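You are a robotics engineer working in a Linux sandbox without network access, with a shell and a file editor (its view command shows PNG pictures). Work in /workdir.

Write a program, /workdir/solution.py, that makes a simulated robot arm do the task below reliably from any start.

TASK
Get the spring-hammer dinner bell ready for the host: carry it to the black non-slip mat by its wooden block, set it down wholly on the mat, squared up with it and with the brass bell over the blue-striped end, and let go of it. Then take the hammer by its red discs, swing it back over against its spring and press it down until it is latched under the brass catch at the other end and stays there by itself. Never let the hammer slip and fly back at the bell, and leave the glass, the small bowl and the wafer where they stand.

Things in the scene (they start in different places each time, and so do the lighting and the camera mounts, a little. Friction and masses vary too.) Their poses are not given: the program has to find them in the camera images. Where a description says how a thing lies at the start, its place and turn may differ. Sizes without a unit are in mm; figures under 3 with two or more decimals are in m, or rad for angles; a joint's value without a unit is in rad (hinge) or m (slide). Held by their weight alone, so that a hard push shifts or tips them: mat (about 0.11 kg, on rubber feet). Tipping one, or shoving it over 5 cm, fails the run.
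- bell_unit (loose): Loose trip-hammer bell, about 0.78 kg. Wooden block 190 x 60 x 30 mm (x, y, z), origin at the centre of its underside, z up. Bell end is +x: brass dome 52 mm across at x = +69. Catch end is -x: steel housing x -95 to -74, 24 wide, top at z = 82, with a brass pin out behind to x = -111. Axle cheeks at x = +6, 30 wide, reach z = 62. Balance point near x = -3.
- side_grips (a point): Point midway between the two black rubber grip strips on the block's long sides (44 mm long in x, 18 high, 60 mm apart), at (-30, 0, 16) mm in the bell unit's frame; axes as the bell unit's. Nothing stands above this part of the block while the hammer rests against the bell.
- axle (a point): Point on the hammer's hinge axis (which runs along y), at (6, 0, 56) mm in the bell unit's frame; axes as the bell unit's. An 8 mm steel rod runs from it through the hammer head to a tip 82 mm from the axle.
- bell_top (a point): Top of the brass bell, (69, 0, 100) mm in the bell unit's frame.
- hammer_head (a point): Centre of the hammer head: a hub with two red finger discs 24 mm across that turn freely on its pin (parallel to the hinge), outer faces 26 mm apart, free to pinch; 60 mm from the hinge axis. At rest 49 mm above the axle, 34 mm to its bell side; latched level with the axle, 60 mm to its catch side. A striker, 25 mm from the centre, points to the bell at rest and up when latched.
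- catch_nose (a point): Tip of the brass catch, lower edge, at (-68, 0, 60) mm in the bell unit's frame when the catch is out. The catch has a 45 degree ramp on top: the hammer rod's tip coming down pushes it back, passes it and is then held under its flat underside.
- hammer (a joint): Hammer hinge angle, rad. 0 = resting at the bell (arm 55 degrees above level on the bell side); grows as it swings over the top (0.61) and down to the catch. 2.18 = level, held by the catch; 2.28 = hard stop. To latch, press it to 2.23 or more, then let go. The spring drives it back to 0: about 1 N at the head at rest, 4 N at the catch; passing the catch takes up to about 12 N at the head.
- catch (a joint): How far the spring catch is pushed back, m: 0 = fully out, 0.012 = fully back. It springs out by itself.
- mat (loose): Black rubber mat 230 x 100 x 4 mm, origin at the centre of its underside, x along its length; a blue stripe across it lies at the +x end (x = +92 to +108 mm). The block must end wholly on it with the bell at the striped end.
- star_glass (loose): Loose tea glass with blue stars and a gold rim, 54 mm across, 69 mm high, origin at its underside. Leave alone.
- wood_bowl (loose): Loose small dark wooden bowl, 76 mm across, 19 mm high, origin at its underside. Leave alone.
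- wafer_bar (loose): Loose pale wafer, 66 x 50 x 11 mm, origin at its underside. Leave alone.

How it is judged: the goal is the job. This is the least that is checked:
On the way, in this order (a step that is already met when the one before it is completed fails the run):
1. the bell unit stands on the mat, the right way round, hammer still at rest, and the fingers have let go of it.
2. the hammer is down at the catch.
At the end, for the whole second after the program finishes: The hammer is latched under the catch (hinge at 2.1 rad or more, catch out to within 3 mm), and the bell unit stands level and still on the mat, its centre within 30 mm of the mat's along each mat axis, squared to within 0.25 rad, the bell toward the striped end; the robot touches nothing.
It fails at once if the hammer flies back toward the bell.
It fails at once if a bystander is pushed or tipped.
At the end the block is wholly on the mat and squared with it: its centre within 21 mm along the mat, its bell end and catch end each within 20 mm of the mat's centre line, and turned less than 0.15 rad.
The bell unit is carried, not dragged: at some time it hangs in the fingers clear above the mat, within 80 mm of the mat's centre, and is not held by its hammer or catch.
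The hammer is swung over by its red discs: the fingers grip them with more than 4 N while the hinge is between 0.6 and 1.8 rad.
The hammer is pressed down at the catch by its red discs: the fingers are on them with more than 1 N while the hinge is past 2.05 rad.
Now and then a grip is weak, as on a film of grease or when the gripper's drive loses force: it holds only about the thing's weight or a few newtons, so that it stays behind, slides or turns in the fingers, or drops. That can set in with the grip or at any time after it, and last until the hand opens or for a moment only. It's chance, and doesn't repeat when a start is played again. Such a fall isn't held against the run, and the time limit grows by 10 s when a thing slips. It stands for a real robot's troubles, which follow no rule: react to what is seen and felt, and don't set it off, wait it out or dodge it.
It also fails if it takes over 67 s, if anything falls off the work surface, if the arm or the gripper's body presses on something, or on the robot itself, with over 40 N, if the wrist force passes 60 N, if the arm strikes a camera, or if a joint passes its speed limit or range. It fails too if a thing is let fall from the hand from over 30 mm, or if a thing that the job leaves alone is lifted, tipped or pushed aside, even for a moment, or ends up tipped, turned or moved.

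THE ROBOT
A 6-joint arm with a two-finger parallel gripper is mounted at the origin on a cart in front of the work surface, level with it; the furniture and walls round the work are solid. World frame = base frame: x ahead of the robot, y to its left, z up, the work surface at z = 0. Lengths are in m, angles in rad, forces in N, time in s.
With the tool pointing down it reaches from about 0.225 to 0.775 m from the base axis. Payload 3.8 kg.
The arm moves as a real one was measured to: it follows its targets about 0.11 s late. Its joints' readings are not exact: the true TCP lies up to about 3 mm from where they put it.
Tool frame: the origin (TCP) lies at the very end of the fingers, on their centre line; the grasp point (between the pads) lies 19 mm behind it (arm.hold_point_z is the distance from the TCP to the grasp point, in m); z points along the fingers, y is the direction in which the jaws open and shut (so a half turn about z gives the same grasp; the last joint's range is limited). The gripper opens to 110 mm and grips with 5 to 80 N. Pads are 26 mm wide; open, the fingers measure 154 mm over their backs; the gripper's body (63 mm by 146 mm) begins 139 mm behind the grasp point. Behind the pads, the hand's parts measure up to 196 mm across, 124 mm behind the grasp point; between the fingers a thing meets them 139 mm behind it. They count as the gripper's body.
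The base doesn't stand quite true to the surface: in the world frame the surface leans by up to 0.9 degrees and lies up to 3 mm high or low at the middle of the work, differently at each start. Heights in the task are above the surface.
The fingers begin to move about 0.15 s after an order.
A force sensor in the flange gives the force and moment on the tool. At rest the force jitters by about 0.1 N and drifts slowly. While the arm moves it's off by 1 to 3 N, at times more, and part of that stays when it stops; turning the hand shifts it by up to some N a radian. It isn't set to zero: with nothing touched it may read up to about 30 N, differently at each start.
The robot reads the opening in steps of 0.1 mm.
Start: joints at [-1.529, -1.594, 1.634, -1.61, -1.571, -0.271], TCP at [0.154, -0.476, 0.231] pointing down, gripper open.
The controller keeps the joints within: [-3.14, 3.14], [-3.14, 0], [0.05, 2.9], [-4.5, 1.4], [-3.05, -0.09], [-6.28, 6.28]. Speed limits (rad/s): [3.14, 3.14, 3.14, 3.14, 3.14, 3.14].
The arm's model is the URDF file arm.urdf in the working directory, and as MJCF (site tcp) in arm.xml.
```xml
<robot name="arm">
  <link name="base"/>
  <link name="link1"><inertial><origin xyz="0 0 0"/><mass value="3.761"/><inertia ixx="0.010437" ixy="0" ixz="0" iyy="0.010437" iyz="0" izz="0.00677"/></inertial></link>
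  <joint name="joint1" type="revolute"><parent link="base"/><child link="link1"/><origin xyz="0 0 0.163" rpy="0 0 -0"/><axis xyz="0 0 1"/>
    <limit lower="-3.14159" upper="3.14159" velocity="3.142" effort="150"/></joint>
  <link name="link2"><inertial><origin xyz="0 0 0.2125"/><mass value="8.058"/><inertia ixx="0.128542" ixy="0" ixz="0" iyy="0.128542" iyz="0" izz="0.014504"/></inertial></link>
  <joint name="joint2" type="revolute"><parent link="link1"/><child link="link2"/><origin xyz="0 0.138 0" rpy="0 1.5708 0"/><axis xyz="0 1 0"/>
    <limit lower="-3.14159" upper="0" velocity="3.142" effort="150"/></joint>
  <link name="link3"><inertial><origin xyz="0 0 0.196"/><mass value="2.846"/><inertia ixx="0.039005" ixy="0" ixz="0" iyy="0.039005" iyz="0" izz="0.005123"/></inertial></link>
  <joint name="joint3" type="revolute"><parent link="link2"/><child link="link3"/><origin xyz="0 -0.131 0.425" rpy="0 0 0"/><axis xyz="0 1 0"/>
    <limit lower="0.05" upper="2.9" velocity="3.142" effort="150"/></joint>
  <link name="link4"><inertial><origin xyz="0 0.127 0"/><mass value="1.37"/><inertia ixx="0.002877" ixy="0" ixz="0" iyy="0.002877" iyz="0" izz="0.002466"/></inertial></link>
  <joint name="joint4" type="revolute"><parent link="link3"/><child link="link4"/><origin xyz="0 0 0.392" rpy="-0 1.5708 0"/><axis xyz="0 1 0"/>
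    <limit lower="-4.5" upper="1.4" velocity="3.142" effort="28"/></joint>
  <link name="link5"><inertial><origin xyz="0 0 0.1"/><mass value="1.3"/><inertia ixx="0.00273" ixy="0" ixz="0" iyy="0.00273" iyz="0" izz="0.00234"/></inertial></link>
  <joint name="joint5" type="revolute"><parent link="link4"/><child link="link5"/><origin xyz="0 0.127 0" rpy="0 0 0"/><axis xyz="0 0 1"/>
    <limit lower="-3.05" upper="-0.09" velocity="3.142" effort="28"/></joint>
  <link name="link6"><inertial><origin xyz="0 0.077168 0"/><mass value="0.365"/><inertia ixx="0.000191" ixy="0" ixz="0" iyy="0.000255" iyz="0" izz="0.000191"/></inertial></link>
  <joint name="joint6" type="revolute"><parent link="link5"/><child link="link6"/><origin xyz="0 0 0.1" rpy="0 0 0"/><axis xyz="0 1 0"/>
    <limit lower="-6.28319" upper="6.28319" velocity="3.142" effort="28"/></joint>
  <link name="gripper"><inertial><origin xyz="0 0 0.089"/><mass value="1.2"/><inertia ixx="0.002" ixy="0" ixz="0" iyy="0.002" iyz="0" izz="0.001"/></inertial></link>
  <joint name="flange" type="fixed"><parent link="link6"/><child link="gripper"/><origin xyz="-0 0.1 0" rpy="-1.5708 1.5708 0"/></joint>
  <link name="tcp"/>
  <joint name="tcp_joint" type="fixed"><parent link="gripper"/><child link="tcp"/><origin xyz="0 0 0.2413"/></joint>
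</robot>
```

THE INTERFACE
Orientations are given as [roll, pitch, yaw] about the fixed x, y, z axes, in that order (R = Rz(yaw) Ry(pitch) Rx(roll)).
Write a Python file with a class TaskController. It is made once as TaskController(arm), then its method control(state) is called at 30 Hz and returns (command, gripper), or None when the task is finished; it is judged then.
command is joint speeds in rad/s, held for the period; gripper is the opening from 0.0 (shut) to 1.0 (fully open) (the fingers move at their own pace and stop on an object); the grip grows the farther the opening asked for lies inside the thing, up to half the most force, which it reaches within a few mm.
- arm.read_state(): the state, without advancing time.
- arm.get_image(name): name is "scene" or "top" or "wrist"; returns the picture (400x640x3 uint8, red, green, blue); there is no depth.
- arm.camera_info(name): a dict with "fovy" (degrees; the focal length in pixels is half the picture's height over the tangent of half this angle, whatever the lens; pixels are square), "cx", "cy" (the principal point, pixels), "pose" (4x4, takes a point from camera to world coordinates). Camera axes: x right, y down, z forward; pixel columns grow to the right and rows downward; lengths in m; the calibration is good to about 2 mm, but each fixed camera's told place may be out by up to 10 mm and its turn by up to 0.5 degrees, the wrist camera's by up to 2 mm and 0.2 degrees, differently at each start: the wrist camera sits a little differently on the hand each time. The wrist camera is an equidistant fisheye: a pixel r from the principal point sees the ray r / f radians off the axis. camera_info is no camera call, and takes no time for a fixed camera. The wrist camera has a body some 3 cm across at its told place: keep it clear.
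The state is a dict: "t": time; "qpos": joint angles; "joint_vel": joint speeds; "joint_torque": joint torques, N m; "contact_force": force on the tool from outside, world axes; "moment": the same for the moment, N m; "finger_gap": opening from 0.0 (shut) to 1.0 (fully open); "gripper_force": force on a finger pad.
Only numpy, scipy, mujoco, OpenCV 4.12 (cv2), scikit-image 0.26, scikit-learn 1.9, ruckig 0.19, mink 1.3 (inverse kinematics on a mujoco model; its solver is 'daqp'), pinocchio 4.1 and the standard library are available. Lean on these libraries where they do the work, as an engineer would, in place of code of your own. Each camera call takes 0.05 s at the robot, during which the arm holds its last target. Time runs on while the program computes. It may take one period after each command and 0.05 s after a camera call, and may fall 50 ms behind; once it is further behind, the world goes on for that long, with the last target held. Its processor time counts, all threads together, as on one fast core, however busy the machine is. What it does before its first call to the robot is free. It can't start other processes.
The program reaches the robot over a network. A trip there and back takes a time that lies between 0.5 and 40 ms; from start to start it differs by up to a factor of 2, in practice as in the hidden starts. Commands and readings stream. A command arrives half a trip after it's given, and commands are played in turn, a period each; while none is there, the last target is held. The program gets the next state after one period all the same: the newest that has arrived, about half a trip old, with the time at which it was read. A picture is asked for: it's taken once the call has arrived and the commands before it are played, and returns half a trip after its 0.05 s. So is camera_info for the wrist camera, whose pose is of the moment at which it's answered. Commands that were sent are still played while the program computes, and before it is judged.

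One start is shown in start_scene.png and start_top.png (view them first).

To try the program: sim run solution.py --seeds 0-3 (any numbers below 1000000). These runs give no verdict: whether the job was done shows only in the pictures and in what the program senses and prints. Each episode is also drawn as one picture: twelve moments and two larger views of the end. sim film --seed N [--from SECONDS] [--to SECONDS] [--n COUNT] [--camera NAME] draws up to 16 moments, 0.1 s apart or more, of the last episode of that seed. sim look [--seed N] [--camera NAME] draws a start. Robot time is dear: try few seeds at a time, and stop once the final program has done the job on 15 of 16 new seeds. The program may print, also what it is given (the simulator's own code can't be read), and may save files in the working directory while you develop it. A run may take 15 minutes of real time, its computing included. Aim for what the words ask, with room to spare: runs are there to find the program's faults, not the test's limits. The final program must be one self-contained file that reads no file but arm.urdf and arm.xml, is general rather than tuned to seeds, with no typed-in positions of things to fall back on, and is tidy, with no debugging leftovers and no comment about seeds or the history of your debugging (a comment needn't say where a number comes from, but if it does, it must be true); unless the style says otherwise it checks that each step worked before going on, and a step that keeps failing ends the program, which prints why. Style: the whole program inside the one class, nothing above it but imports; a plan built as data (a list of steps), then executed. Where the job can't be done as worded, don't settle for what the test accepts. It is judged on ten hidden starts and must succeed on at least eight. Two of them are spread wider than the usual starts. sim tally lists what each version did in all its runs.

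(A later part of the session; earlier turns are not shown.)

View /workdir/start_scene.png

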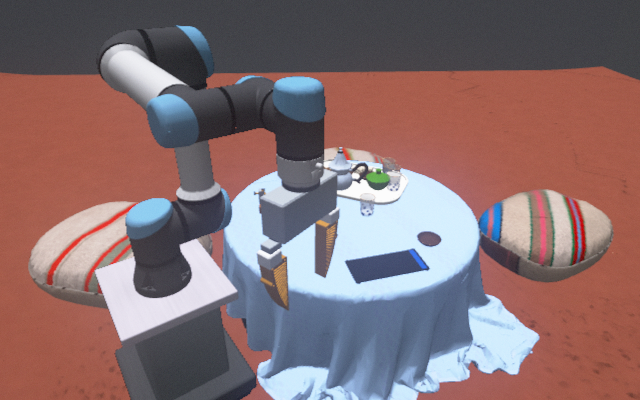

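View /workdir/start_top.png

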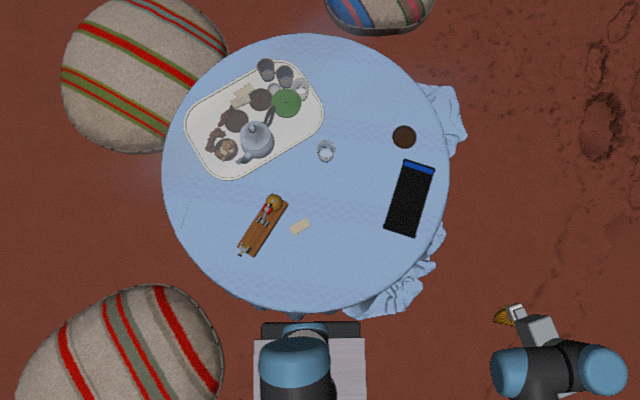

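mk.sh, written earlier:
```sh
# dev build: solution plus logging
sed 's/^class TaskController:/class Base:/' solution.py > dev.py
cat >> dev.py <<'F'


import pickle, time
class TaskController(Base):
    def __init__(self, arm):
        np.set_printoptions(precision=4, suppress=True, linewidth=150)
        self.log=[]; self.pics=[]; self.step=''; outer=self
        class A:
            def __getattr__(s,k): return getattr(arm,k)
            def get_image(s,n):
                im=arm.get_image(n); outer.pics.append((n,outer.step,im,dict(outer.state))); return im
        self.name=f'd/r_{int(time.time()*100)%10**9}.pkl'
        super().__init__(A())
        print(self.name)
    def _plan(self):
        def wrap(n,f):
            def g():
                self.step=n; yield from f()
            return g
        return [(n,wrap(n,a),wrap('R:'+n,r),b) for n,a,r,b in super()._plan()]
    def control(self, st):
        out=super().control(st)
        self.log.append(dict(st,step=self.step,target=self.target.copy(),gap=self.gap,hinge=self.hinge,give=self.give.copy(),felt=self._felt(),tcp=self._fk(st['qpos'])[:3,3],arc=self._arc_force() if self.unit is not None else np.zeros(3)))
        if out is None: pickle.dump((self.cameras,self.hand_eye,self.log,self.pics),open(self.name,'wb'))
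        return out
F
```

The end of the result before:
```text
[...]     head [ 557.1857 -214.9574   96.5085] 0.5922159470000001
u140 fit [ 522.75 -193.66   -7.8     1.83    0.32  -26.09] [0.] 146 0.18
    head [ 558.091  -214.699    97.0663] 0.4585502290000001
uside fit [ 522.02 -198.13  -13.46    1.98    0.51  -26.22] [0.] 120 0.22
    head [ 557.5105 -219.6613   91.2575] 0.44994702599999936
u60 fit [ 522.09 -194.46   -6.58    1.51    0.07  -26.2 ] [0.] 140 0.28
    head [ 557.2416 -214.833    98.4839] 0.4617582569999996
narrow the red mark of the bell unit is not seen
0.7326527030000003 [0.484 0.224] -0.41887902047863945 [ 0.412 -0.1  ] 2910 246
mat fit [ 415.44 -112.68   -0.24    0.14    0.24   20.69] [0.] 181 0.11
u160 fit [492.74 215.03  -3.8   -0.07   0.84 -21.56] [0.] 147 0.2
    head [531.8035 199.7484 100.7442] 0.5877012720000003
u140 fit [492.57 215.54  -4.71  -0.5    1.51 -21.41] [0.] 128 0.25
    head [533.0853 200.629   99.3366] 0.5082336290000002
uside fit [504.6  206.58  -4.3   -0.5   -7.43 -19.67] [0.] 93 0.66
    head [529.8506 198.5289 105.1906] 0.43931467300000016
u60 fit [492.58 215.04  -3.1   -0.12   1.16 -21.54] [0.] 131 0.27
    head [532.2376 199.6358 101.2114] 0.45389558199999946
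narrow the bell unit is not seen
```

```bash
cd /workdir; sh mk.sh; sim run dev.py --seeds 1
```

```text
seed 1: ran (36.18 s, 0.86 s of it while the program computed)
  peaks (forces smoothed over 0.04 s; joint_speed as a share of its limit): {'wrist_N': 25.51, 'joint_speed': 0.72}
  printed:
    d/r_922059911.pkl
    fit [ 415.51 -112.13   -0.54    0.02    0.28   20.68] [-0.] 174 0.08
    fit [492.54 215.43  -4.16  -0.81   0.93 -21.36] [0.] 142 0.17
    touch -0.0008602034917878087 -0.0041598166652462775
    spot 9.3 0.0 [-0.  -2.1]
    spot 9.58 0.0 [-0. -2.]
    spot 9.87 0.0 [-0.1 -2. ]
    spot 10.15 0.0 [-0.1 -1.9]
    spot 10.43 0.0 [-0.1 -2. ]
    spot 10.72 0.0 [-0. -2.]
    spot 11.0 0.0 [ 0. -2.]
    spot 11.28 0.0 [ 0. -2.]
    spot 11.54 0.0 [ 0.  -1.9]
    spot 11.82 0.0 [-0.1 -1.8]
    spot 12.11 0.0 [ 0.1 -1.7]
    spot 12.39 0.0 [ 1.7 -1.4]
    spot 12.68 0.0 [ 1.8 -1.7]
    spot 12.96 0.0 [ 1.6 -1.5]
    spot 13.24 0.0 [ 0.5 -1.7]
    spot 13.66 0.0 [-0.2 -1.8]
    spot 13.92 0.0 [ 0.1 -1.8]
    spot 14.2 0.0 [ 0.9 -1.8]
    spot 14.58 0.0 [ 1.  -1.7]
    placed [ 0.4155 -0.1121  0.0048] 0.36093952892704956 mat [ 0.4155 -0.1121 -0.0005]
    fit [ 414.32 -109.      4.79    0.15    0.35   20.7 ] [0.07] 144 0.1
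    fit [ 417.44 -114.63    4.79    0.04    0.33   20.82] [0.13] 137 0.1
    views [ 0.0009 -0.0061  0.    ]
    spot 23.44 0.04 [0.  0.1]
    spot 23.73 0.18 [-0.1  0.2]
    spot 24.01 0.35 [-0.2  0.1]
    spot 24.27 0.49 [-0.2 -0.1]
    spot 24.55 0.65 [-0.   0.1]
    spot 24.83 0.81 [-0.   0.4]
    spot 25.12 0.97 [0.1 0.5]
    spot 25.4 1.14 [-0.2  0.3]
    spot 25.68 1.3 [0.1 0.3]
    spot 25.97 1.46 [-0.   0.3]
    spot 26.25 1.62 [-0.1  0.4]
    spot 26.51 1.76 [-0.2  0.5]
    spot 26.79 1.88 [-0.2  0.6]
    spot 30.64 2.33 [-1.1  1.6]
    resistance -7.887736417274697
    fit [ 415.68 -114.72    4.79   -0.33   -0.2    20.79] [0.16] 138 0.12
    34.6 s: the bell stands on the mat with its hammer latched.
seed 1 drawn, picture: /workdir/pics/film_5_1.png
1 run
```

```bash
cd /workdir; cat > show.py <<'E'
exec(open('off3.py').read())
a,c,log,pics=load(sys.argv[1]); t0,t1,k=float(sys.argv[2]),float(sys.argv[3]),int(sys.argv[4])
np.set_printoptions(precision=1,suppress=True,linewidth=200,floatmode='fixed')
for l in [l for l in log if t0<=l['t']<=t1][::k]:
    print(f"{l['t']:.2f} {l['step']:12s} tcp",l['tcp']*1e3,'felt',l['felt'],'M',l['moment']*100,'arc',l['arc'],f"h {l['hinge']:.3f}",'give',l['give']*1e3,f"gap {l['gap']*1e3:.1f} {l['finger_gap']*110:.1f} gf {l['gripper_force']:.1f}")
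E
python show.py d/r_922059911.pkl 6.3 9.5 3;  python show.py d/r_922059911.pkl 14.3 16.5 2; python show.py d/r_922059911.pkl 21.5 33 3; cat > pics.py <<'E'
exec(open('off3.py').read())
a,c,log,pics=load(sys.argv[1]); ts=[float(t) for t in sys.argv[2:]]
o=[]
for t in ts:
    p=min(pics[1:],key=lambda p:abs(p[3]['t']-t)); im=cv2.resize(p[2][10:340,180:480,::-1],None,fx=2,fy=2,interpolation=cv2.INTER_CUBIC); cv2.putText(im,f"{p[3]['t']:.2f} {p[1]}",(5,20),0,.7,(255,255,255),2); o.append(im)
while len(o)%3: o.append(o[0]*0)
cv2.imwrite('m.png',np.vstack([np.hstack(o[i:i+3]) for i in range(0,len(o),3)]))
E
python pics.py d/r_922059911.pkl 9.3 17 23.1 26.8 30.6 34.5
```

View /workdir/m.png

View /workdir/pics/film_5_1.png

```text
6.31 grip block   tcp [475.8 222.0   1.9] felt [2.5 5.5 0.4] M [-1.1 -2.3 -5.4] arc [ 0.6  6.1 -0.0] h 0.000 give [0.0 0.0] gap 80.0 80.0 gf 0.0
6.41 grip block   tcp [475.8 222.0   0.4] felt [2.3 5.6 0.4] M [-1.8 -1.6 -5.3] arc [ 0.4  6.1 -0.2] h 0.000 give [0.0 0.0] gap 80.0 80.0 gf 0.0
6.51 grip block   tcp [476.0 222.0  -0.9] felt [1.8 5.4 5.9] M [-29.3  70.8  -8.6] arc [ 4.6  5.6 -3.8] h 0.000 give [0.0 0.0] gap 80.0 80.0 gf 4.2
6.61 grip block   tcp [476.1 222.0  -1.3] felt [-0.4  5.2 11.9] M [-45.7 132.4  -9.8] arc [ 8.4  4.5 -8.9] h 0.000 give [0.0 0.0] gap 80.0 80.0 gf 6.5
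6.71 grip block   tcp [476.0 222.0  -1.1] felt [-0.2  5.1 10.2] M [-32.9  93.5  -8.2] arc [ 7.2  4.5 -7.7] h 0.000 give [0.0 0.0] gap 80.0 80.0 gf 4.2
6.81 grip block   tcp [475.8 222.0   0.1] felt [2.2 5.6 2.8] M [-4.8  6.2 -6.8] arc [ 2.3  6.0 -1.7] h 0.000 give [0.0 0.0] gap 80.0 80.0 gf 0.3
6.91 grip block   tcp [475.8 222.0   2.3] felt [2.8 5.7 0.1] M [-2.1 -3.2 -5.8] arc [0.5 6.3 0.3] h 0.000 give [0.0 0.0] gap 80.0 80.0 gf 0.0
7.01 grip block   tcp [475.8 222.0   4.2] felt [3.1 5.6 0.2] M [-1.8 -2.9 -5.6] arc [0.7 6.3 0.5] h 0.000 give [0.0 0.0] gap 80.0 80.0 gf 0.0
7.11 grip block   tcp [475.8 222.0   5.0] felt [3.2 5.6 0.1] M [-1.3 -3.8 -5.1] arc [0.7 6.4 0.6] h 0.000 give [0.0 0.0] gap 80.0 80.0 gf 0.0
7.21 grip block   tcp [475.8 222.0   5.1] felt [ 3.1  5.3 -0.1] M [-2.8 -3.6 -5.5] arc [0.6 6.1 0.8] h 0.000 give [0.0 0.0] gap 80.0 80.0 gf 0.0
7.31 grip block   tcp [475.8 222.0   5.1] felt [ 3.2  5.4 -0.0] M [-2.5 -3.7 -5.0] arc [0.6 6.2 0.8] h 0.000 give [0.0 0.0] gap 80.0 80.0 gf 0.0
7.41 grip block   tcp [475.8 222.0   5.1] felt [ 0.0 -0.2  0.1] M [-1.8 -2.7 -5.6] arc [ 0.1 -0.1  0.0] h 0.000 give [0.0 0.0] gap 76.0 80.0 gf 0.0
7.51 grip block   tcp [475.8 222.0   5.1] felt [-0.1 -0.2  0.2] M [-1.6 -3.8 -5.4] arc [ 0.1 -0.3 -0.1] h 0.000 give [0.0 0.0] gap 70.0 80.0 gf 0.0
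7.61 grip block   tcp [475.8 222.0   5.1] felt [-0.0 -0.2  0.1] M [-1.7 -3.0 -6.2] arc [ 0.1 -0.2 -0.0] h 0.000 give [0.0 0.0] gap 64.0 76.5 gf 0.0
7.71 grip block   tcp [475.8 222.0   5.1] felt [ 0.0 -0.1  0.1] M [-1.8 -3.6 -5.7] arc [ 0.1 -0.1  0.0] h 0.000 give [0.0 0.0] gap 58.0 70.7 gf 0.0
7.81 grip block   tcp [475.8 222.0   5.1] felt [ 0.1 -0.1 -0.0] M [-2.3 -3.5 -5.3] arc [ 0.1 -0.0  0.1] h 0.000 give [0.0 0.0] gap 52.0 64.8 gf 0.0
7.91 grip block   tcp [475.7 221.8   5.1] felt [-0.4 -1.0  0.1] M [-10.0   5.4  -3.6] arc [ 0.0 -1.0 -0.1] h 0.000 give [0.0 0.0] gap 48.0 58.8 gf 12.5
8.01 grip block   tcp [475.7 221.8   5.1] felt [-0.4 -1.1  0.1] M [-46.0  12.0  -4.8] arc [ 0.1 -1.2 -0.0] h 0.000 give [0.0 0.0] gap 48.0 57.6 gf 40.0
8.11 grip block   tcp [475.7 221.8   5.1] felt [-0.3 -1.3  0.1] M [-46.5  12.6  -6.0] arc [ 0.2 -1.3  0.1] h 0.000 give [0.0 0.0] gap 48.0 57.6 gf 40.0
8.21 grip block   tcp [475.7 221.8   5.1] felt [-0.5 -1.1  0.1] M [-46.3  12.2  -5.9] arc [ 0.1 -1.2 -0.1] h 0.000 give [0.0 0.0] gap 48.0 57.6 gf 40.0
8.31 lift         tcp [475.7 221.8   5.1] felt [-0.5 -1.1  0.2] M [-46.2  11.9  -5.7] arc [ 0.1 -1.2 -0.1] h 0.000 give [0.0 0.0] gap 48.0 57.6 gf 40.0
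8.47 lift         tcp [475.7 221.8   5.1] felt [-0.1 -1.1 -0.2] M [-43.4   3.0  -5.5] arc [ 0.0 -1.1  0.3] h 0.000 give [0.0 0.0] gap 48.0 57.6 gf 40.0
8.57 lift         tcp [475.5 221.9   5.2] felt [ 0.3 -0.5 -4.3] M [ -6.5 -11.4  -3.8] arc [-3.2 -0.3  2.9] h 0.000 give [0.0 0.0] gap 48.0 57.6 gf 40.0
8.67 lift         tcp [475.1 221.9   6.1] felt [-0.4 -0.0 -6.8] M [ 2.6 11.7 -5.3] arc [-5.7 -0.1  3.7] h 0.000 give [0.0 0.0] gap 48.0 57.6 gf 40.0
8.77 lift         tcp [475.1 221.9   8.4] felt [-0.0 -0.1 -7.4] M [ 2.5 10.3 -6.2] arc [-6.0 -0.0  4.4] h 0.000 give [0.0 0.0] gap 48.0 57.6 gf 40.0
8.87 lift         tcp [475.1 221.9  11.5] felt [-0.5 -0.1 -7.0] M [ 1.9 10.5 -5.6] arc [-5.9 -0.2  3.7] h 0.000 give [0.0 0.0] gap 48.0 57.6 gf 40.0
8.97 lift         tcp [475.2 221.9  14.2] felt [-0.5 -0.1 -7.1] M [ 1.8  9.0 -5.0] arc [-6.1 -0.2  3.8] h 0.000 give [0.0 0.0] gap 48.0 57.6 gf 40.0
9.07 lift         tcp [475.2 221.9  15.8] felt [-0.3 -0.1 -7.2] M [ 1.7  9.2 -5.2] arc [-6.0 -0.1  4.0] h 0.000 give [0.0 0.0] gap 48.0 57.6 gf 40.0
9.17 lift         tcp [475.2 221.9  16.4] felt [-0.4 -0.3 -7.2] M [ 2.2 10.0 -5.2] arc [-6.0 -0.3  4.0] h 0.000 give [0.0 0.0] gap 48.0 57.6 gf 40.0
9.27 lift         tcp [475.2 221.9  16.5] felt [-0.1 -0.1 -7.2] M [ 1.1 10.4 -5.2] arc [-5.9 -0.0  4.1] h 0.000 give [0.0 0.0] gap 48.0 57.6 gf 40.0
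9.42 carry        tcp [475.2 221.9  16.5] felt [-0.2 -0.1 -7.2] M [ 1.5  9.9 -4.9] arc [-5.9 -0.1  4.1] h 0.000 give [0.0 0.0] gap 48.0 57.6 gf 40.0
14.32 set down     tcp [ 398.1 -118.1   17.4] felt [-2.1  4.8 -7.0] M [ -0.8  11.7 -10.0] arc [-7.8  3.8  1.1] h 0.000 give [0.0 0.0] gap 48.0 57.6 gf 40.0
14.38 set down     tcp [ 398.1 -118.1   16.6] felt [-2.2  4.6 -6.9] M [ -1.5   9.7 -10.2] arc [-7.7  3.6  1.0] h 0.000 give [0.0 0.0] gap 48.0 57.6 gf 40.0
14.45 set down     tcp [ 398.1 -118.1   16.1] felt [-2.5  4.7 -7.0] M [ -1.1  10.6 -10.0] arc [-8.0  3.6  0.9] h 0.000 give [0.0 0.0] gap 48.0 57.6 gf 40.0
14.52 set down     tcp [ 398.1 -118.2   16.0] felt [-2.4  4.8 -7.0] M [-1.2 10.1 -9.9] arc [-7.9  3.7  0.9] h 0.000 give [0.0 0.0] gap 48.0 57.6 gf 40.0
14.58 set down     tcp [ 398.2 -118.2   16.0] felt [-2.4  4.8 -7.0] M [ -0.1  10.8 -10.4] arc [-7.9  3.7  0.8] h 0.000 give [0.0 0.0] gap 48.0 57.6 gf 40.0
14.70 set down     tcp [ 398.2 -118.2   15.9] felt [-2.0  4.8 -6.8] M [ -1.5   9.9 -10.2] arc [-7.6  3.8  1.0] h 0.000 give [0.0 0.0] gap 48.0 57.6 gf 40.0
14.77 set down     tcp [ 398.2 -118.2   15.6] felt [-2.1  4.8 -6.7] M [-1.4  9.5 -9.6] arc [-7.5  3.9  0.9] h 0.000 give [0.0 0.0] gap 48.0 57.6 gf 40.0
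14.83 set down     tcp [ 398.2 -118.2   15.0] felt [-2.1  4.8 -6.8] M [ -0.9  10.7 -10.0] arc [-7.6  3.9  1.0] h 0.000 give [0.0 0.0] gap 48.0 57.6 gf 40.0
14.90 set down     tcp [ 398.2 -118.2   14.4] felt [-2.1  4.9 -6.9] M [ -1.2  10.5 -10.9] arc [-7.7  3.9  0.9] h 0.000 give [0.0 0.0] gap 48.0 57.6 gf 40.0
14.97 set down     tcp [ 398.2 -118.2   13.7] felt [-2.2  4.9 -6.7] M [-1.6 10.8 -9.9] arc [-7.7  3.8  0.8] h 0.000 give [0.0 0.0] gap 48.0 57.6 gf 40.0
15.03 set down     tcp [ 398.2 -118.2   13.0] felt [-2.0  4.6 -6.6] M [-0.1 10.6 -9.7] arc [-7.4  3.6  1.0] h 0.000 give [0.0 0.0] gap 48.0 57.6 gf 40.0
15.10 set down     tcp [ 398.2 -118.2   12.4] felt [-2.5  4.4 -5.8] M [ 6.5 23.4 -5.2] arc [-6.9  3.2  0.2] h 0.000 give [0.0 0.0] gap 48.0 57.6 gf 40.0
15.17 set down     tcp [ 398.2 -118.2   11.8] felt [-3.1  4.3 -4.9] M [ 8.4 31.4 -3.3] arc [-6.6  3.0 -0.7] h 0.000 give [0.0 0.0] gap 48.0 57.6 gf 40.0
15.23 set down     tcp [ 398.2 -118.2   11.2] felt [-3.5  4.4 -4.3] M [ 7.3 44.8 -2.2] arc [-6.3  2.8 -1.4] h 0.000 give [0.0 0.0] gap 48.0 57.6 gf 40.0
15.30 let go of block tcp [ 398.2 -118.3   10.8] felt [-6.2  5.6  3.6] M [ 96.6 187.6 -14.8] arc [ 0.7  7.4 -5.3] h 0.000 give [0.0 0.0] gap 80.0 57.6 gf 40.0
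15.37 let go of block tcp [ 398.3 -118.3   10.6] felt [-8.4  6.5 10.1] M [141.5 262.5 -19.4] arc [  5.0   8.9 -10.6] h 0.000 give [0.0 0.0] gap 80.0 57.6 gf 40.0
15.43 let go of block tcp [ 398.3 -118.4   10.6] felt [-9.6  7.2 13.5] M [158.6 290.0 -18.5] arc [  7.2   9.9 -13.2] h 0.000 give [0.0 0.0] gap 80.0 57.6 gf 40.0
15.50 let go of block tcp [ 398.6 -118.5   10.5] felt [-4.7  5.3  4.7] M [ 3.6 -7.5 -9.4] arc [ 2.4  6.6 -4.8] h 0.000 give [0.0 0.0] gap 80.0 66.7 gf 0.0
15.57 let go of block tcp [ 398.7 -118.5   10.5] felt [-2.6  4.8  1.2] M [  3.7  -3.2 -10.0] arc [ 0.6  5.4 -1.3] h 0.000 give [0.0 0.0] gap 80.0 76.8 gf 0.0
15.63 let go of block tcp [ 398.7 -118.5   10.4] felt [-2.0  4.5  0.3] M [ 2.8 -4.0 -9.9] arc [ 0.1  5.0 -0.4] h 0.000 give [0.0 0.0] gap 80.0 79.1 gf 0.0
15.70 let go of block tcp [ 398.6 -118.4   10.7] felt [-2.0  4.3 -0.3] M [ 2.5 -4.7 -9.7] arc [-0.4  4.7 -0.2] h 0.000 give [0.0 0.0] gap 80.0 79.8 gf 0.0
15.77 let go of block tcp [ 398.5 -118.4   12.5] felt [-1.8  4.9 -1.1] M [  3.8  -3.0 -11.0] arc [-0.8  5.3  0.6] h 0.000 give [0.0 0.0] gap 80.0 79.9 gf 0.0
15.83 let go of block tcp [ 398.4 -118.3   17.1] felt [-1.9  4.7 -1.4] M [ 3.4 -3.8 -9.6] arc [-1.2  5.1  0.7] h 0.000 give [0.0 0.0] gap 80.0 80.0 gf 0.0
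15.90 let go of block tcp [ 398.4 -118.3   25.1] felt [-1.9  4.6 -1.8] M [ 3.8 -4.2 -9.8] arc [-1.5  5.0  0.9] h 0.000 give [0.0 0.0] gap 80.0 80.0 gf 0.0
15.97 let go of block tcp [ 398.5 -118.4   36.6] felt [-2.0  4.5 -0.9] M [  3.8  -3.3 -10.1] arc [-0.8  4.9  0.3] h 0.000 give [0.0 0.0] gap 80.0 80.0 gf 0.0
16.03 let go of block tcp [ 398.7 -118.5   51.0] felt [-2.2  4.2 -0.7] M [ 3.0 -4.1 -9.4] arc [-0.9  4.7 -0.1] h 0.000 give [0.0 0.0] gap 80.0 80.0 gf 0.0
16.10 let go of block tcp [ 398.9 -118.6   66.9] felt [-2.3  4.1 -0.8] M [ 3.5 -3.5 -9.4] arc [-1.0  4.7 -0.1] h 0.000 give [0.0 0.0] gap 80.0 80.0 gf 0.0
16.17 let go of block tcp [ 398.9 -118.7   83.3] felt [-2.3  5.1 -0.2] M [  3.3  -3.0 -10.3] arc [-0.4  5.6 -0.2] h 0.000 give [0.0 0.0] gap 80.0 80.0 gf 0.0
16.23 let go of block tcp [ 399.0 -118.7   99.7] felt [-2.3  5.2 -0.1] M [ 3.5 -3.3 -9.9] arc [-0.2  5.7 -0.2] h 0.000 give [0.0 0.0] gap 80.0 80.0 gf 0.0
16.30 let go of block tcp [ 399.1 -118.7  115.3] felt [-1.9  5.5  0.3] M [  3.5  -3.5 -10.7] arc [ 0.4  5.8 -0.1] h 0.000 give [0.0 0.0] gap 80.0 80.0 gf 0.0
16.37 let go of block tcp [ 399.1 -118.8  128.7] felt [-1.9  4.7  0.9] M [ 3.8 -2.4 -9.9] arc [ 0.7  5.1 -0.7] h 0.000 give [0.0 0.0] gap 80.0 80.0 gf 0.0
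16.43 let go of block tcp [ 399.1 -118.7  138.7] felt [-1.8  4.8  1.2] M [ 3.8 -2.6 -9.5] arc [ 1.0  5.1 -0.7] h 0.000 give [0.0 0.0] gap 80.0 80.0 gf 0.0
16.50 let go of block tcp [ 399.0 -118.7  145.3] felt [-1.9  4.7  0.9] M [  3.6  -3.3 -11.0] arc [ 0.7  5.1 -0.7] h 0.000 give [0.0 0.0] gap 80.0 80.0 gf 0.0
21.52 pinch discs  tcp [451.4 -98.5  98.5] felt [-10.6  -3.3   2.4] M [ 30.5 -78.3  -2.7] arc [ -4.5   0.7 -10.4] h 0.000 give [0.0 0.0] gap 46.0 46.0 gf 0.0
21.62 pinch discs  tcp [451.3 -98.6  98.2] felt [-10.3  -3.4   2.5] M [ 29.3 -79.1  -2.6] arc [ -4.2   0.5 -10.3] h 0.000 give [0.0 0.0] gap 46.0 46.0 gf 0.0
21.73 pinch discs  tcp [451.3 -98.6  98.1] felt [-10.5  -3.3   2.7] M [ 30.3 -79.4  -3.6] arc [ -4.2   0.6 -10.5] h 0.000 give [0.0 0.0] gap 46.0 46.0 gf 0.0
21.82 pinch discs  tcp [451.3 -98.6  98.1] felt [0.0 0.0 0.0] M [ 30.4 -78.8  -2.5] arc [0.0 0.0 0.0] h 0.000 give [0.0 0.0] gap 44.0 46.0 gf 0.0
21.93 pinch discs  tcp [451.3 -98.6  98.1] felt [-0.0 -0.2 -0.1] M [ 30.1 -78.8  -2.8] arc [-0.2 -0.2  0.0] h 0.000 give [0.0 0.0] gap 38.0 46.0 gf 0.0
22.02 pinch discs  tcp [451.3 -98.6  98.1] felt [-0.1 -0.2  0.1] M [ 30.1 -79.7  -2.9] arc [ 0.0 -0.1 -0.2] h 0.000 give [0.0 0.0] gap 32.0 44.2 gf 0.0
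22.12 pinch discs  tcp [451.3 -98.6  98.1] felt [-0.2 -0.1 -0.0] M [ 29.5 -78.5  -3.2] arc [-0.2 -0.1 -0.1] h 0.000 give [0.0 0.0] gap 26.0 38.8 gf 0.0
22.23 pinch discs  tcp [451.3 -98.6  98.1] felt [ 0.1 -0.2  0.1] M [ 30.0 -78.6  -2.5] arc [ 0.1 -0.3 -0.0] h 0.000 give [0.0 0.0] gap 20.0 32.7 gf 0.0
22.32 pinch discs  tcp [451.3 -98.6  98.1] felt [ 0.0 -0.0 -0.2] M [ 30.4 -78.6  -2.4] arc [-0.1 -0.0  0.1] h 0.000 give [0.0 0.0] gap 14.0 26.8 gf 0.0
22.43 pinch discs  tcp [451.3 -98.7  98.1] felt [ 0.5 -1.1 -0.2] M [ -1.8 -96.9  10.8] arc [-0.1 -1.2  0.2] h 0.000 give [0.0 0.0] gap 14.0 23.6 gf 40.0
22.52 pinch discs  tcp [451.3 -98.7  98.1] felt [ 0.4 -1.3 -0.0] M [ -1.1 -95.8  10.3] arc [-0.0 -1.4 -0.0] h 0.000 give [0.0 0.0] gap 14.0 23.6 gf 40.0
22.62 pinch discs  tcp [451.3 -98.7  98.1] felt [ 0.4 -1.3  0.0] M [ -1.3 -95.1  10.7] arc [-0.1 -1.4 -0.1] h 0.000 give [0.0 0.0] gap 14.0 23.6 gf 40.0
22.73 pinch discs  tcp [451.3 -98.7  98.1] felt [ 0.6 -1.2 -0.1] M [ -1.5 -96.2  10.3] arc [ 0.0 -1.4  0.2] h 0.000 give [0.0 0.0] gap 14.0 23.6 gf 40.0
22.82 pinch discs  tcp [451.3 -98.7  98.1] felt [ 0.6 -1.3 -0.1] M [ -0.5 -95.4  10.0] arc [-0.0 -1.4  0.1] h 0.000 give [ 0.0 -0.1] gap 14.0 23.6 gf 40.0
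22.93 pinch discs  tcp [451.4 -98.7  98.1] felt [ 0.6 -1.1 -0.0] M [  3.7 -93.2   8.8] arc [ 0.1 -1.2  0.2] h 0.000 give [ 0.0 -0.1] gap 14.0 23.6 gf 40.0
23.02 pinch discs  tcp [451.4 -98.8  98.1] felt [ 0.3 -1.0  0.1] M [  7.7 -91.1   6.5] arc [ 0.1 -1.0 -0.1] h 0.000 give [ 0.0 -0.1] gap 14.0 23.6 gf 40.0
23.12 pinch discs  tcp [451.4 -98.8  98.1] felt [ 0.2 -0.8  0.2] M [ 10.5 -88.8   4.8] arc [ 0.1 -0.8 -0.1] h 0.000 give [ 0.0 -0.2] gap 14.0 23.6 gf 40.0
23.27 swing        tcp [451.4 -98.8  98.1] felt [ 0.2 -0.8  0.2] M [ 14.3 -87.9   4.6] arc [ 0.1 -0.8 -0.2] h 0.004 give [ 0.0 -0.2] gap 14.0 23.6 gf 40.0
23.38 swing        tcp [451.3 -98.8  98.2] felt [ 0.7 -0.7 -0.4] M [  22.8 -124.4    6.1] arc [-0.1 -0.9  0.6] h 0.027 give [ 0.0 -0.2] gap 14.0 23.6 gf 40.0
23.52 swing        tcp [450.0 -99.3  99.1] felt [ 1.2 -0.5 -1.2] M [  27.5 -123.0    4.2] arc [-0.5 -0.8  1.4] h 0.073 give [ 0.0 -0.2] gap 14.0 23.6 gf 40.0
23.62 swing        tcp [448.7 -99.8 100.0] felt [ 1.6 -0.4 -1.2] M [  31.7 -137.1    4.3] arc [-0.4 -0.9  1.8] h 0.138 give [ 0.0 -0.2] gap 14.0 23.6 gf 40.0
23.73 swing        tcp [ 446.0 -100.8  101.7] felt [ 1.6 -0.3 -1.6] M [  35.7 -135.7    2.1] arc [-0.9 -0.8  1.9] h 0.208 give [ 0.0 -0.2] gap 14.0 23.6 gf 40.0
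23.88 swing        tcp [ 442.1 -102.2  103.8] felt [ 1.8 -0.3 -1.6] M [  39.8 -138.3    0.8] arc [-0.9 -0.9  2.1] h 0.277 give [ 0.0 -0.2] gap 14.0 23.6 gf 40.0
23.98 swing        tcp [ 439.0 -103.4  105.2] felt [ 2.3  0.2 -1.4] M [  42.7 -137.7    1.2] arc [-0.8 -0.6  2.5] h 0.347 give [ 0.0 -0.2] gap 14.0 23.6 gf 40.0
24.13 swing        tcp [ 434.4 -105.2  106.9] felt [ 1.6 -0.1 -1.4] M [  42.1 -142.0    1.9] arc [-1.1 -0.7  1.7] h 0.417 give [ 0.0 -0.2] gap 14.0 23.6 gf 40.0
24.23 swing        tcp [ 431.4 -106.3  107.6] felt [ 1.9  0.1 -1.0] M [  45.2 -142.2    0.3] arc [-0.7 -0.5  1.9] h 0.486 give [ 0.0 -0.2] gap 14.0 23.6 gf 40.0
24.38 swing        tcp [ 426.9 -108.0  108.6] felt [ 1.9  0.1 -1.2] M [  46.3 -142.3    0.0] arc [-1.1 -0.6  1.9] h 0.556 give [ 0.0 -0.2] gap 14.0 23.6 gf 40.0
24.48 swing        tcp [ 423.8 -109.2  108.9] felt [ 2.4  0.3 -1.2] M [  51.3 -144.7   -0.3] arc [-1.2 -0.6  2.3] h 0.625 give [ 0.0 -0.2] gap 14.0 23.6 gf 40.0
24.63 swing        tcp [ 418.6 -111.2  109.2] felt [ 2.3  0.3 -1.3] M [  49.7 -140.3   -1.3] arc [-1.4 -0.6  2.2] h 0.695 give [ 0.0 -0.2] gap 14.0 23.6 gf 40.0
24.73 swing        tcp [ 415.9 -112.2  109.0] felt [ 2.6  0.7 -0.6] M [  55.4 -143.0   -2.0] arc [-1.0 -0.3  2.6] h 0.764 give [ 0.0 -0.2] gap 14.0 23.6 gf 40.0
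24.83 swing        tcp [ 412.3 -113.6  108.7] felt [ 2.3  0.6 -0.3] M [  55.6 -135.0   -3.3] arc [-0.8 -0.3  2.3] h 0.834 give [ 0.0 -0.2] gap 14.0 23.6 gf 40.0
24.98 swing        tcp [ 407.9 -115.2  108.0] felt [ 2.5  0.6 -0.3] M [  59.7 -137.8   -4.0] arc [-1.0 -0.4  2.4] h 0.904 give [ 0.0 -0.2] gap 14.0 23.6 gf 40.0
25.08 swing        tcp [ 404.6 -116.5  107.1] felt [2.6 0.7 0.7] M [  59.3 -122.2   -5.2] arc [-0.2 -0.2  2.8] h 0.973 give [ 0.0 -0.2] gap 14.0 23.6 gf 40.0
25.23 swing        tcp [ 400.0 -118.2  105.6] felt [2.2 0.7 1.0] M [  60.5 -123.1   -4.8] arc [ 0.0 -0.1  2.5] h 1.043 give [ 0.0 -0.2] gap 14.0 23.6 gf 40.0
25.33 swing        tcp [ 397.2 -119.3  104.4] felt [2.1 0.9 1.5] M [  62.4 -104.9   -7.7] arc [0.3 0.1 2.8] h 1.112 give [ 0.0 -0.2] gap 14.0 23.6 gf 40.0
25.48 swing        tcp [ 392.4 -121.0  101.9] felt [1.6 0.7 1.6] M [ 57.7 -97.4  -8.2] arc [0.4 0.1 2.3] h 1.182 give [ 0.0 -0.2] gap 14.0 23.6 gf 40.0
25.58 swing        tcp [ 390.4 -121.8  100.4] felt [1.5 1.0 2.0] M [ 64.2 -70.5 -12.3] arc [0.5 0.4 2.6] h 1.251 give [ 0.0 -0.2] gap 14.0 23.6 gf 40.0
25.68 swing        tcp [ 387.6 -122.9   98.2] felt [1.4 0.8 1.7] M [ 62.0 -81.1  -9.7] arc [0.3 0.3 2.3] h 1.321 give [ 0.0 -0.2] gap 14.0 23.6 gf 40.0
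25.83 swing        tcp [ 384.5 -124.1   95.4] felt [1.7 1.0 1.2] M [ 70.9 -94.3  -9.9] arc [-0.5  0.3  2.2] h 1.391 give [ 0.0 -0.2] gap 14.0 23.6 gf 40.0
25.93 swing        tcp [ 382.2 -124.9   92.8] felt [1.2 1.1 1.4] M [ 65.0 -77.8  -9.4] arc [-0.2  0.7  2.1] h 1.460 give [ 0.0 -0.2] gap 14.0 23.6 gf 40.0
26.08 swing        tcp [ 379.2 -126.0   89.2] felt [2.0 0.6 0.5] M [  69.3 -107.4   -8.7] arc [-1.3 -0.2  1.6] h 1.530 give [ 0.0 -0.2] gap 14.0 23.6 gf 40.0
26.18 swing        tcp [ 377.6 -126.6   86.6] felt [0.8 0.9 0.7] M [ 69.0 -69.6  -8.8] arc [-0.5  0.5  1.2] h 1.599 give [ 0.0 -0.2] gap 14.0 23.6 gf 40.0
26.34 swing        tcp [ 374.7 -127.6   81.9] felt [ 1.6  0.8 -0.1] M [  63.7 -122.1   -5.9] arc [-1.6  0.2  0.8] h 1.669 give [ 0.0 -0.2] gap 14.0 23.6 gf 40.0
26.44 swing        tcp [ 373.7 -128.1   79.6] felt [0.6 0.9 0.5] M [ 76.9 -61.2  -8.7] arc [-0.6  0.6  0.8] h 1.739 give [ 0.0 -0.2] gap 14.0 23.6 gf 40.0
26.59 swing        tcp [ 371.7 -128.8   74.8] felt [ 0.6  1.1 -0.3] M [  64.5 -111.3   -6.2] arc [-1.0  0.8  0.1] h 1.807 give [ 0.0 -0.2] gap 14.0 23.6 gf 40.0
26.69 swing        tcp [ 370.9 -129.1   72.3] felt [0.2 1.0 0.8] M [ 79.8 -61.2  -6.1] arc [-0.3  0.9  0.9] h 1.860 give [ 0.0 -0.2] gap 14.0 23.6 gf 40.0
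26.79 swing        tcp [ 370.1 -129.4   69.3] felt [0.3 0.8 0.4] M [ 74.9 -79.8  -6.5] arc [-0.4  0.7  0.5] h 1.891 give [ 0.0 -0.2] gap 14.0 23.6 gf 40.0
26.94 swing        tcp [ 369.5 -129.6   66.9] felt [ 0.7  1.2 -0.1] M [ 87.3 -82.3  -4.4] arc [-1.0  0.8  0.2] h 1.900 give [ 0.0 -0.2] gap 14.0 23.6 gf 40.0
27.04 press        tcp [ 369.4 -129.7   66.2] felt [ 0.9  1.2 -0.2] M [ 77.8 -91.6  -5.3] arc [-1.2  0.8  0.1] h 1.913 give [ 0.0 -0.2] gap 14.0 23.6 gf 40.0
27.14 press        tcp [ 369.2 -129.8   65.5] felt [ 0.7  1.0 -0.1] M [ 80.7 -79.4  -5.7] arc [-1.0  0.7  0.2] h 1.933 give [ 0.0 -0.2] gap 14.0 23.6 gf 40.0
27.24 press        tcp [ 369.0 -129.8   64.4] felt [0.7 1.0 0.1] M [ 80.1 -75.4  -5.3] arc [-0.9  0.7  0.3] h 1.953 give [ 0.0 -0.2] gap 14.0 23.6 gf 40.0
27.34 press        tcp [ 368.7 -130.0   63.3] felt [0.7 1.0 0.1] M [ 79.2 -72.6  -5.0] arc [-1.0  0.7  0.3] h 1.973 give [ 0.0 -0.2] gap 14.0 23.6 gf 40.0
27.44 press        tcp [ 368.4 -130.0   62.1] felt [0.3 1.3 0.2] M [ 80.9 -70.8  -4.9] arc [-0.7  1.1  0.4] h 1.993 give [ 0.0 -0.2] gap 14.0 23.6 gf 40.0
27.54 press        tcp [ 368.2 -130.1   60.9] felt [0.5 1.1 0.4] M [ 81.3 -68.0  -4.7] arc [-0.8  0.8  0.5] h 2.013 give [ 0.0 -0.2] gap 14.0 23.6 gf 40.0
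27.64 press        tcp [ 368.0 -130.3   59.9] felt [-0.4  1.7  3.5] M [107.2 -29.7  -2.9] arc [0.3 1.7 3.5] h 2.033 give [ 0.0 -0.2] gap 14.0 23.6 gf 40.0
27.74 press        tcp [ 367.8 -130.3   58.7] felt [-1.0  1.8  5.0] M [109.8 -21.8  -2.5] arc [0.9 2.1 4.9] h 2.053 give [ 0.0 -0.2] gap 14.0 23.6 gf 40.0
27.84 press        tcp [ 367.7 -130.4   57.6] felt [-1.3  2.2  5.8] M [115.8 -10.7  -1.5] arc [1.1 2.6 5.7] h 2.073 give [ 0.0 -0.1] gap 14.0 23.6 gf 40.0
27.94 press        tcp [ 367.5 -130.5   56.4] felt [-1.4  2.4  5.7] M [115.3 -10.1  -1.9] arc [1.0 2.8 5.6] h 2.093 give [ 0.0 -0.1] gap 14.0 23.6 gf 40.0
28.04 press        tcp [ 367.4 -130.5   55.1] felt [-0.6  1.8  3.4] M [ 96.4 -37.7  -3.3] arc [0.2 2.0 3.4] h 2.113 give [ 0.0 -0.1] gap 14.0 23.6 gf 40.0
28.14 press        tcp [ 367.2 -130.5   53.9] felt [-0.1  1.4  2.4] M [ 90.9 -45.9  -3.8] arc [-0.3  1.3  2.4] h 2.133 give [ 0.0 -0.1] gap 14.0 23.6 gf 40.0
28.24 press        tcp [ 367.1 -130.5   52.7] felt [-0.0  1.4  2.0] M [ 90.5 -45.3  -4.8] arc [-0.4  1.3  2.0] h 2.153 give [ 0.0 -0.1] gap 14.0 23.6 gf 40.0
28.34 press        tcp [ 367.1 -130.5   51.5] felt [0.3 1.2 1.1] M [ 85.1 -57.4  -4.9] arc [-0.6  1.0  1.1] h 2.161 give [ 0.0 -0.1] gap 14.0 23.6 gf 40.0
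28.44 press        tcp [ 367.0 -130.5   50.7] felt [0.6 0.8 0.1] M [ 79.7 -68.3  -5.2] arc [-0.9  0.5  0.1] h 2.169 give [ 0.0 -0.1] gap 14.0 23.6 gf 40.0
28.54 press        tcp [ 367.0 -130.5   50.1] felt [ 0.9  0.5 -1.4] M [ 79.2 -85.8  -6.6] arc [-1.0  0.2 -1.4] h 2.177 give [ 0.0 -0.1] gap 14.0 23.6 gf 40.0
28.64 press        tcp [ 366.8 -130.4   49.5] felt [ 0.3 -0.2 -4.8] M [ 29.5 -41.4  -3.6] arc [-0.2 -0.3 -4.8] h 2.185 give [ 0.0 -0.1] gap 14.0 23.6 gf 40.0
28.74 press        tcp [ 366.7 -130.5   49.0] felt [-1.0 -0.2 -2.5] M [34.6 -8.8 -4.2] arc [ 1.0  0.1 -2.5] h 2.193 give [ 0.0 -0.1] gap 14.0 23.6 gf 40.0
28.84 press        tcp [ 366.7 -130.7   48.7] felt [-2.1 -0.2  0.6] M [47.5 23.5 -2.3] arc [2.1 0.6 0.6] h 2.201 give [ 0.0 -0.1] gap 14.0 23.6 gf 40.0
28.94 press        tcp [ 366.7 -130.6   48.2] felt [-2.3  0.0  1.0] M [48.0 23.8 -1.7] arc [2.1 0.8 1.1] h 2.209 give [ 0.0 -0.1] gap 14.0 23.6 gf 40.0
29.04 press        tcp [ 366.8 -130.6   47.7] felt [-2.3  0.3  1.2] M [48.7 23.7 -1.5] arc [2.0 1.1 1.2] h 2.217 give [ 0.0 -0.1] gap 14.0 23.6 gf 40.0
29.14 press        tcp [ 366.8 -130.6   47.3] felt [-2.3  0.4  1.0] M [50.6 24.8 -1.5] arc [1.9 1.2 1.1] h 2.225 give [ 0.0 -0.1] gap 14.0 23.6 gf 40.0
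29.24 press        tcp [ 366.8 -130.6   46.8] felt [-2.3  0.6  1.0] M [50.5 24.9 -1.4] arc [1.9 1.4 1.1] h 2.233 give [ 0.0 -0.1] gap 14.0 23.6 gf 40.0
29.34 press        tcp [ 366.8 -130.6   46.3] felt [-2.6  0.4  1.1] M [52.8 24.1 -1.2] arc [2.2 1.3 1.2] h 2.241 give [ 0.0 -0.1] gap 14.0 23.6 gf 40.0
29.44 press        tcp [ 366.8 -130.6   45.8] felt [-2.5  0.6  1.1] M [54.0 24.5 -1.8] arc [2.1 1.4 1.2] h 2.249 give [ 0.0 -0.1] gap 14.0 23.6 gf 40.0
29.54 press        tcp [ 366.8 -130.6   45.3] felt [-2.4  0.5  1.3] M [55.0 23.4 -0.8] arc [2.0 1.3 1.5] h 2.257 give [ 0.0 -0.1] gap 14.0 23.6 gf 40.0
29.64 press        tcp [ 366.9 -130.6   44.9] felt [-2.4  0.5  1.4] M [54.1 24.5 -1.5] arc [1.9 1.3 1.6] h 2.265 give [ 0.0 -0.1] gap 14.0 23.6 gf 40.0
29.74 press        tcp [ 366.9 -130.6   44.4] felt [-2.5  0.4  1.3] M [54.3 25.6 -1.3] arc [2.0 1.3 1.5] h 2.273 give [ 0.0 -0.1] gap 14.0 23.6 gf 40.0
29.84 press        tcp [ 366.9 -130.5   43.9] felt [-2.7  0.2  1.3] M [54.9 26.0 -2.2] arc [2.3 1.2 1.6] h 2.281 give [ 0.0 -0.1] gap 14.0 23.6 gf 40.0
29.94 press        tcp [ 367.0 -130.5   43.4] felt [-2.6  0.3  1.4] M [54.1 26.6 -1.6] arc [2.2 1.2 1.6] h 2.289 give [ 0.0 -0.1] gap 14.0 23.6 gf 40.0
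30.04 press        tcp [ 367.0 -130.5   42.9] felt [-2.6  0.4  1.5] M [54.3 27.3 -1.2] arc [2.1 1.3 1.7] h 2.297 give [ 0.0 -0.1] gap 14.0 23.6 gf 40.0
30.14 press        tcp [ 367.1 -130.6   42.6] felt [-4.1  0.5  4.9] M [70.8 86.1  0.5] arc [3.1 2.0 5.3] h 2.305 give [ 0.0 -0.1] gap 14.0 23.6 gf 40.0
30.24 press        tcp [ 367.1 -130.7   42.2] felt [-5.7  1.6  9.1] M [ 96.0 144.3   2.0] arc [3.6 3.5 9.6] h 2.313 give [ 0.1 -0.1] gap 14.0 23.6 gf 40.0
30.34 press        tcp [ 367.2 -130.7   41.9] felt [-7.3  2.3 13.6] M [118.2 191.3   3.1] arc [ 4.1  4.8 14.2] h 2.321 give [0.2 0.0] gap 14.0 23.6 gf 40.0
30.44 press        tcp [ 367.2 -130.8   41.6] felt [-8.1  2.9 17.8] M [131.0 224.6   3.5] arc [ 4.0  5.6 18.6] h 2.327 give [0.2 0.1] gap 14.0 23.6 gf 40.0
30.54 press        tcp [ 367.3 -130.8   41.3] felt [-8.7  3.2 20.8] M [136.5 242.5   2.0] arc [ 4.0  6.1 21.6] h 2.327 give [0.2 0.1] gap 14.0 23.6 gf 40.0
30.64 press        tcp [ 367.3 -130.8   41.3] felt [-9.1  3.4 21.8] M [138.6 249.5   3.1] arc [ 4.3  6.4 22.6] h 2.327 give [0.3 0.2] gap 14.0 23.6 gf 40.0
30.79 press        tcp [ 367.3 -130.8   41.3] felt [-9.0  3.1 22.0] M [131.2 238.1   2.1] arc [ 4.2  6.2 22.8] h 2.325 give [0.4 0.4] gap 14.0 23.6 gf 40.0
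30.89 press        tcp [ 367.2 -130.7   41.4] felt [-7.9  2.7 21.0] M [102.9 193.2  -0.5] arc [ 3.6  5.3 21.7] h 2.318 give [0.4 0.6] gap 14.0 23.6 gf 40.0
30.99 press        tcp [ 367.1 -130.6   41.7] felt [-6.0  1.3 17.8] M [ 69.2 128.4  -2.3] arc [ 3.0  3.4 18.3] h 2.307 give [0.5 0.7] gap 14.0 23.6 gf 40.0
31.09 press        tcp [ 367.0 -130.5   42.1] felt [-3.7  0.2 12.3] M [26.4 37.3 -5.8] arc [ 2.1  1.5 12.6] h 2.293 give [0.5 0.7] gap 14.0 23.6 gf 40.0
31.19 press        tcp [ 366.8 -130.3   42.7] felt [-0.7 -0.9  4.9] M [ -4.1 -66.6  -8.4] arc [ 0.6 -0.6  5.0] h 2.278 give [0.5 0.7] gap 14.0 23.6 gf 40.0
31.29 press        tcp [ 366.7 -130.3   43.4] felt [ 0.7 -1.6  1.8] M [-16.9 -94.8  -8.9] arc [-0.3 -1.7  1.8] h 2.263 give [0.5 0.7] gap 14.0 23.6 gf 40.0
31.39 press        tcp [ 366.7 -130.3   44.3] felt [ 0.9 -1.7  1.3] M [-17.1 -98.1  -9.9] arc [-0.3 -1.9  1.3] h 2.248 give [0.5 0.7] gap 14.0 23.6 gf 40.0
31.49 press        tcp [ 366.6 -130.3   45.2] felt [ 0.9 -1.8  1.2] M [ -16.7 -100.0  -10.6] arc [-0.3 -2.0  1.2] h 2.234 give [0.5 0.7] gap 14.0 23.6 gf 40.0
31.59 press        tcp [ 366.6 -130.3   46.1] felt [ 1.1 -1.7  1.1] M [ -16.6 -103.6   -9.6] arc [-0.5 -2.0  1.1] h 2.219 give [0.5 0.7] gap 14.0 23.6 gf 40.0
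31.69 press        tcp [ 366.5 -130.4   47.0] felt [ 0.9 -1.7  0.7] M [ -16.9 -106.5   -9.5] arc [-0.3 -2.0  0.7] h 2.204 give [0.5 0.7] gap 14.0 23.6 gf 40.0
31.79 press        tcp [ 366.5 -130.4   47.8] felt [ 1.1 -1.7  0.9] M [ -16.4 -108.4   -9.2] arc [-0.4 -1.9  0.9] h 2.190 give [0.5 0.7] gap 14.0 23.6 gf 40.0
31.89 press        tcp [ 366.5 -130.4   48.7] felt [ 1.0 -1.6  0.7] M [ -16.4 -111.2   -9.0] arc [-0.4 -1.8  0.7] h 2.178 give [0.5 0.7] gap 14.0 23.6 gf 40.0
31.99 press        tcp [ 366.2 -130.1   49.2] felt [ 0.4 -1.5 -4.3] M [-22.9 -65.2 -10.3] arc [ 0.1 -1.5 -4.3] h 2.172 give [0.5 0.7] gap 14.0 23.6 gf 40.0
32.09 press        tcp [ 365.8 -129.9   49.3] felt [-1.1 -1.2 -7.2] M [-12.3 -29.6 -10.9] arc [ 1.3 -0.8 -7.3] h 2.170 give [0.5 0.7] gap 14.0 23.6 gf 40.0
32.19 press        tcp [ 365.7 -129.9   49.5] felt [-1.3 -1.4 -7.7] M [-13.6 -31.3 -11.3] arc [ 1.6 -0.9 -7.8] h 2.170 give [0.5 0.7] gap 14.0 23.6 gf 40.0
32.29 press        tcp [ 365.7 -129.9   49.5] felt [-1.3 -1.4 -7.8] M [-13.8 -29.8 -11.5] arc [ 1.6 -0.8 -7.8] h 2.170 give [0.5 0.7] gap 14.0 23.6 gf 40.0
32.39 press        tcp [ 365.7 -129.9   49.6] felt [-1.3 -1.4 -7.7] M [-13.2 -30.3 -12.0] arc [ 1.6 -0.8 -7.8] h 2.170 give [0.5 0.7] gap 14.0 23.6 gf 40.0
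32.49 let go of hammer tcp [ 365.7 -129.9   49.6] felt [-1.4 -1.2 -7.9] M [-13.4 -30.7 -11.4] arc [ 1.6 -0.6 -7.9] h 2.170 give [0.5 0.7] gap 46.0 23.6 gf 40.0
32.59 let go of hammer tcp [ 365.7 -129.9   49.6] felt [-1.4 -1.3 -8.0] M [-14.1 -29.8 -12.0] arc [ 1.7 -0.7 -8.0] h 2.170 give [0.5 0.7] gap 46.0 23.6 gf 40.0
32.69 let go of hammer tcp [ 365.8 -130.0   49.7] felt [-2.4 -1.3 -3.8] M [-2.1  5.3 -2.9] arc [ 2.6 -0.4 -3.8] h 2.170 give [0.5 0.7] gap 46.0 39.4 gf 0.0
32.79 let go of hammer tcp [ 365.9 -130.1   49.8] felt [-2.5 -1.0 -2.6] M [-1.5  6.2 -3.9] arc [ 2.7 -0.1 -2.7] h 2.170 give [0.5 0.7] gap 46.0 45.2 gf 0.0
32.89 let go of hammer tcp [ 365.8 -130.0   50.6] felt [-2.3 -1.1 -2.7] M [-1.7  5.8 -3.8] arc [ 2.5 -0.2 -2.7] h 2.170 give [0.5 0.7] gap 46.0 45.9 gf 0.0
32.99 let go of hammer tcp [ 365.7 -129.9   56.0] felt [-2.6 -0.9 -3.2] M [-1.6  7.4 -3.9] arc [ 2.7  0.1 -3.2] h 2.170 give [0.5 0.7] gap 46.0 46.0 gf 0.0
```

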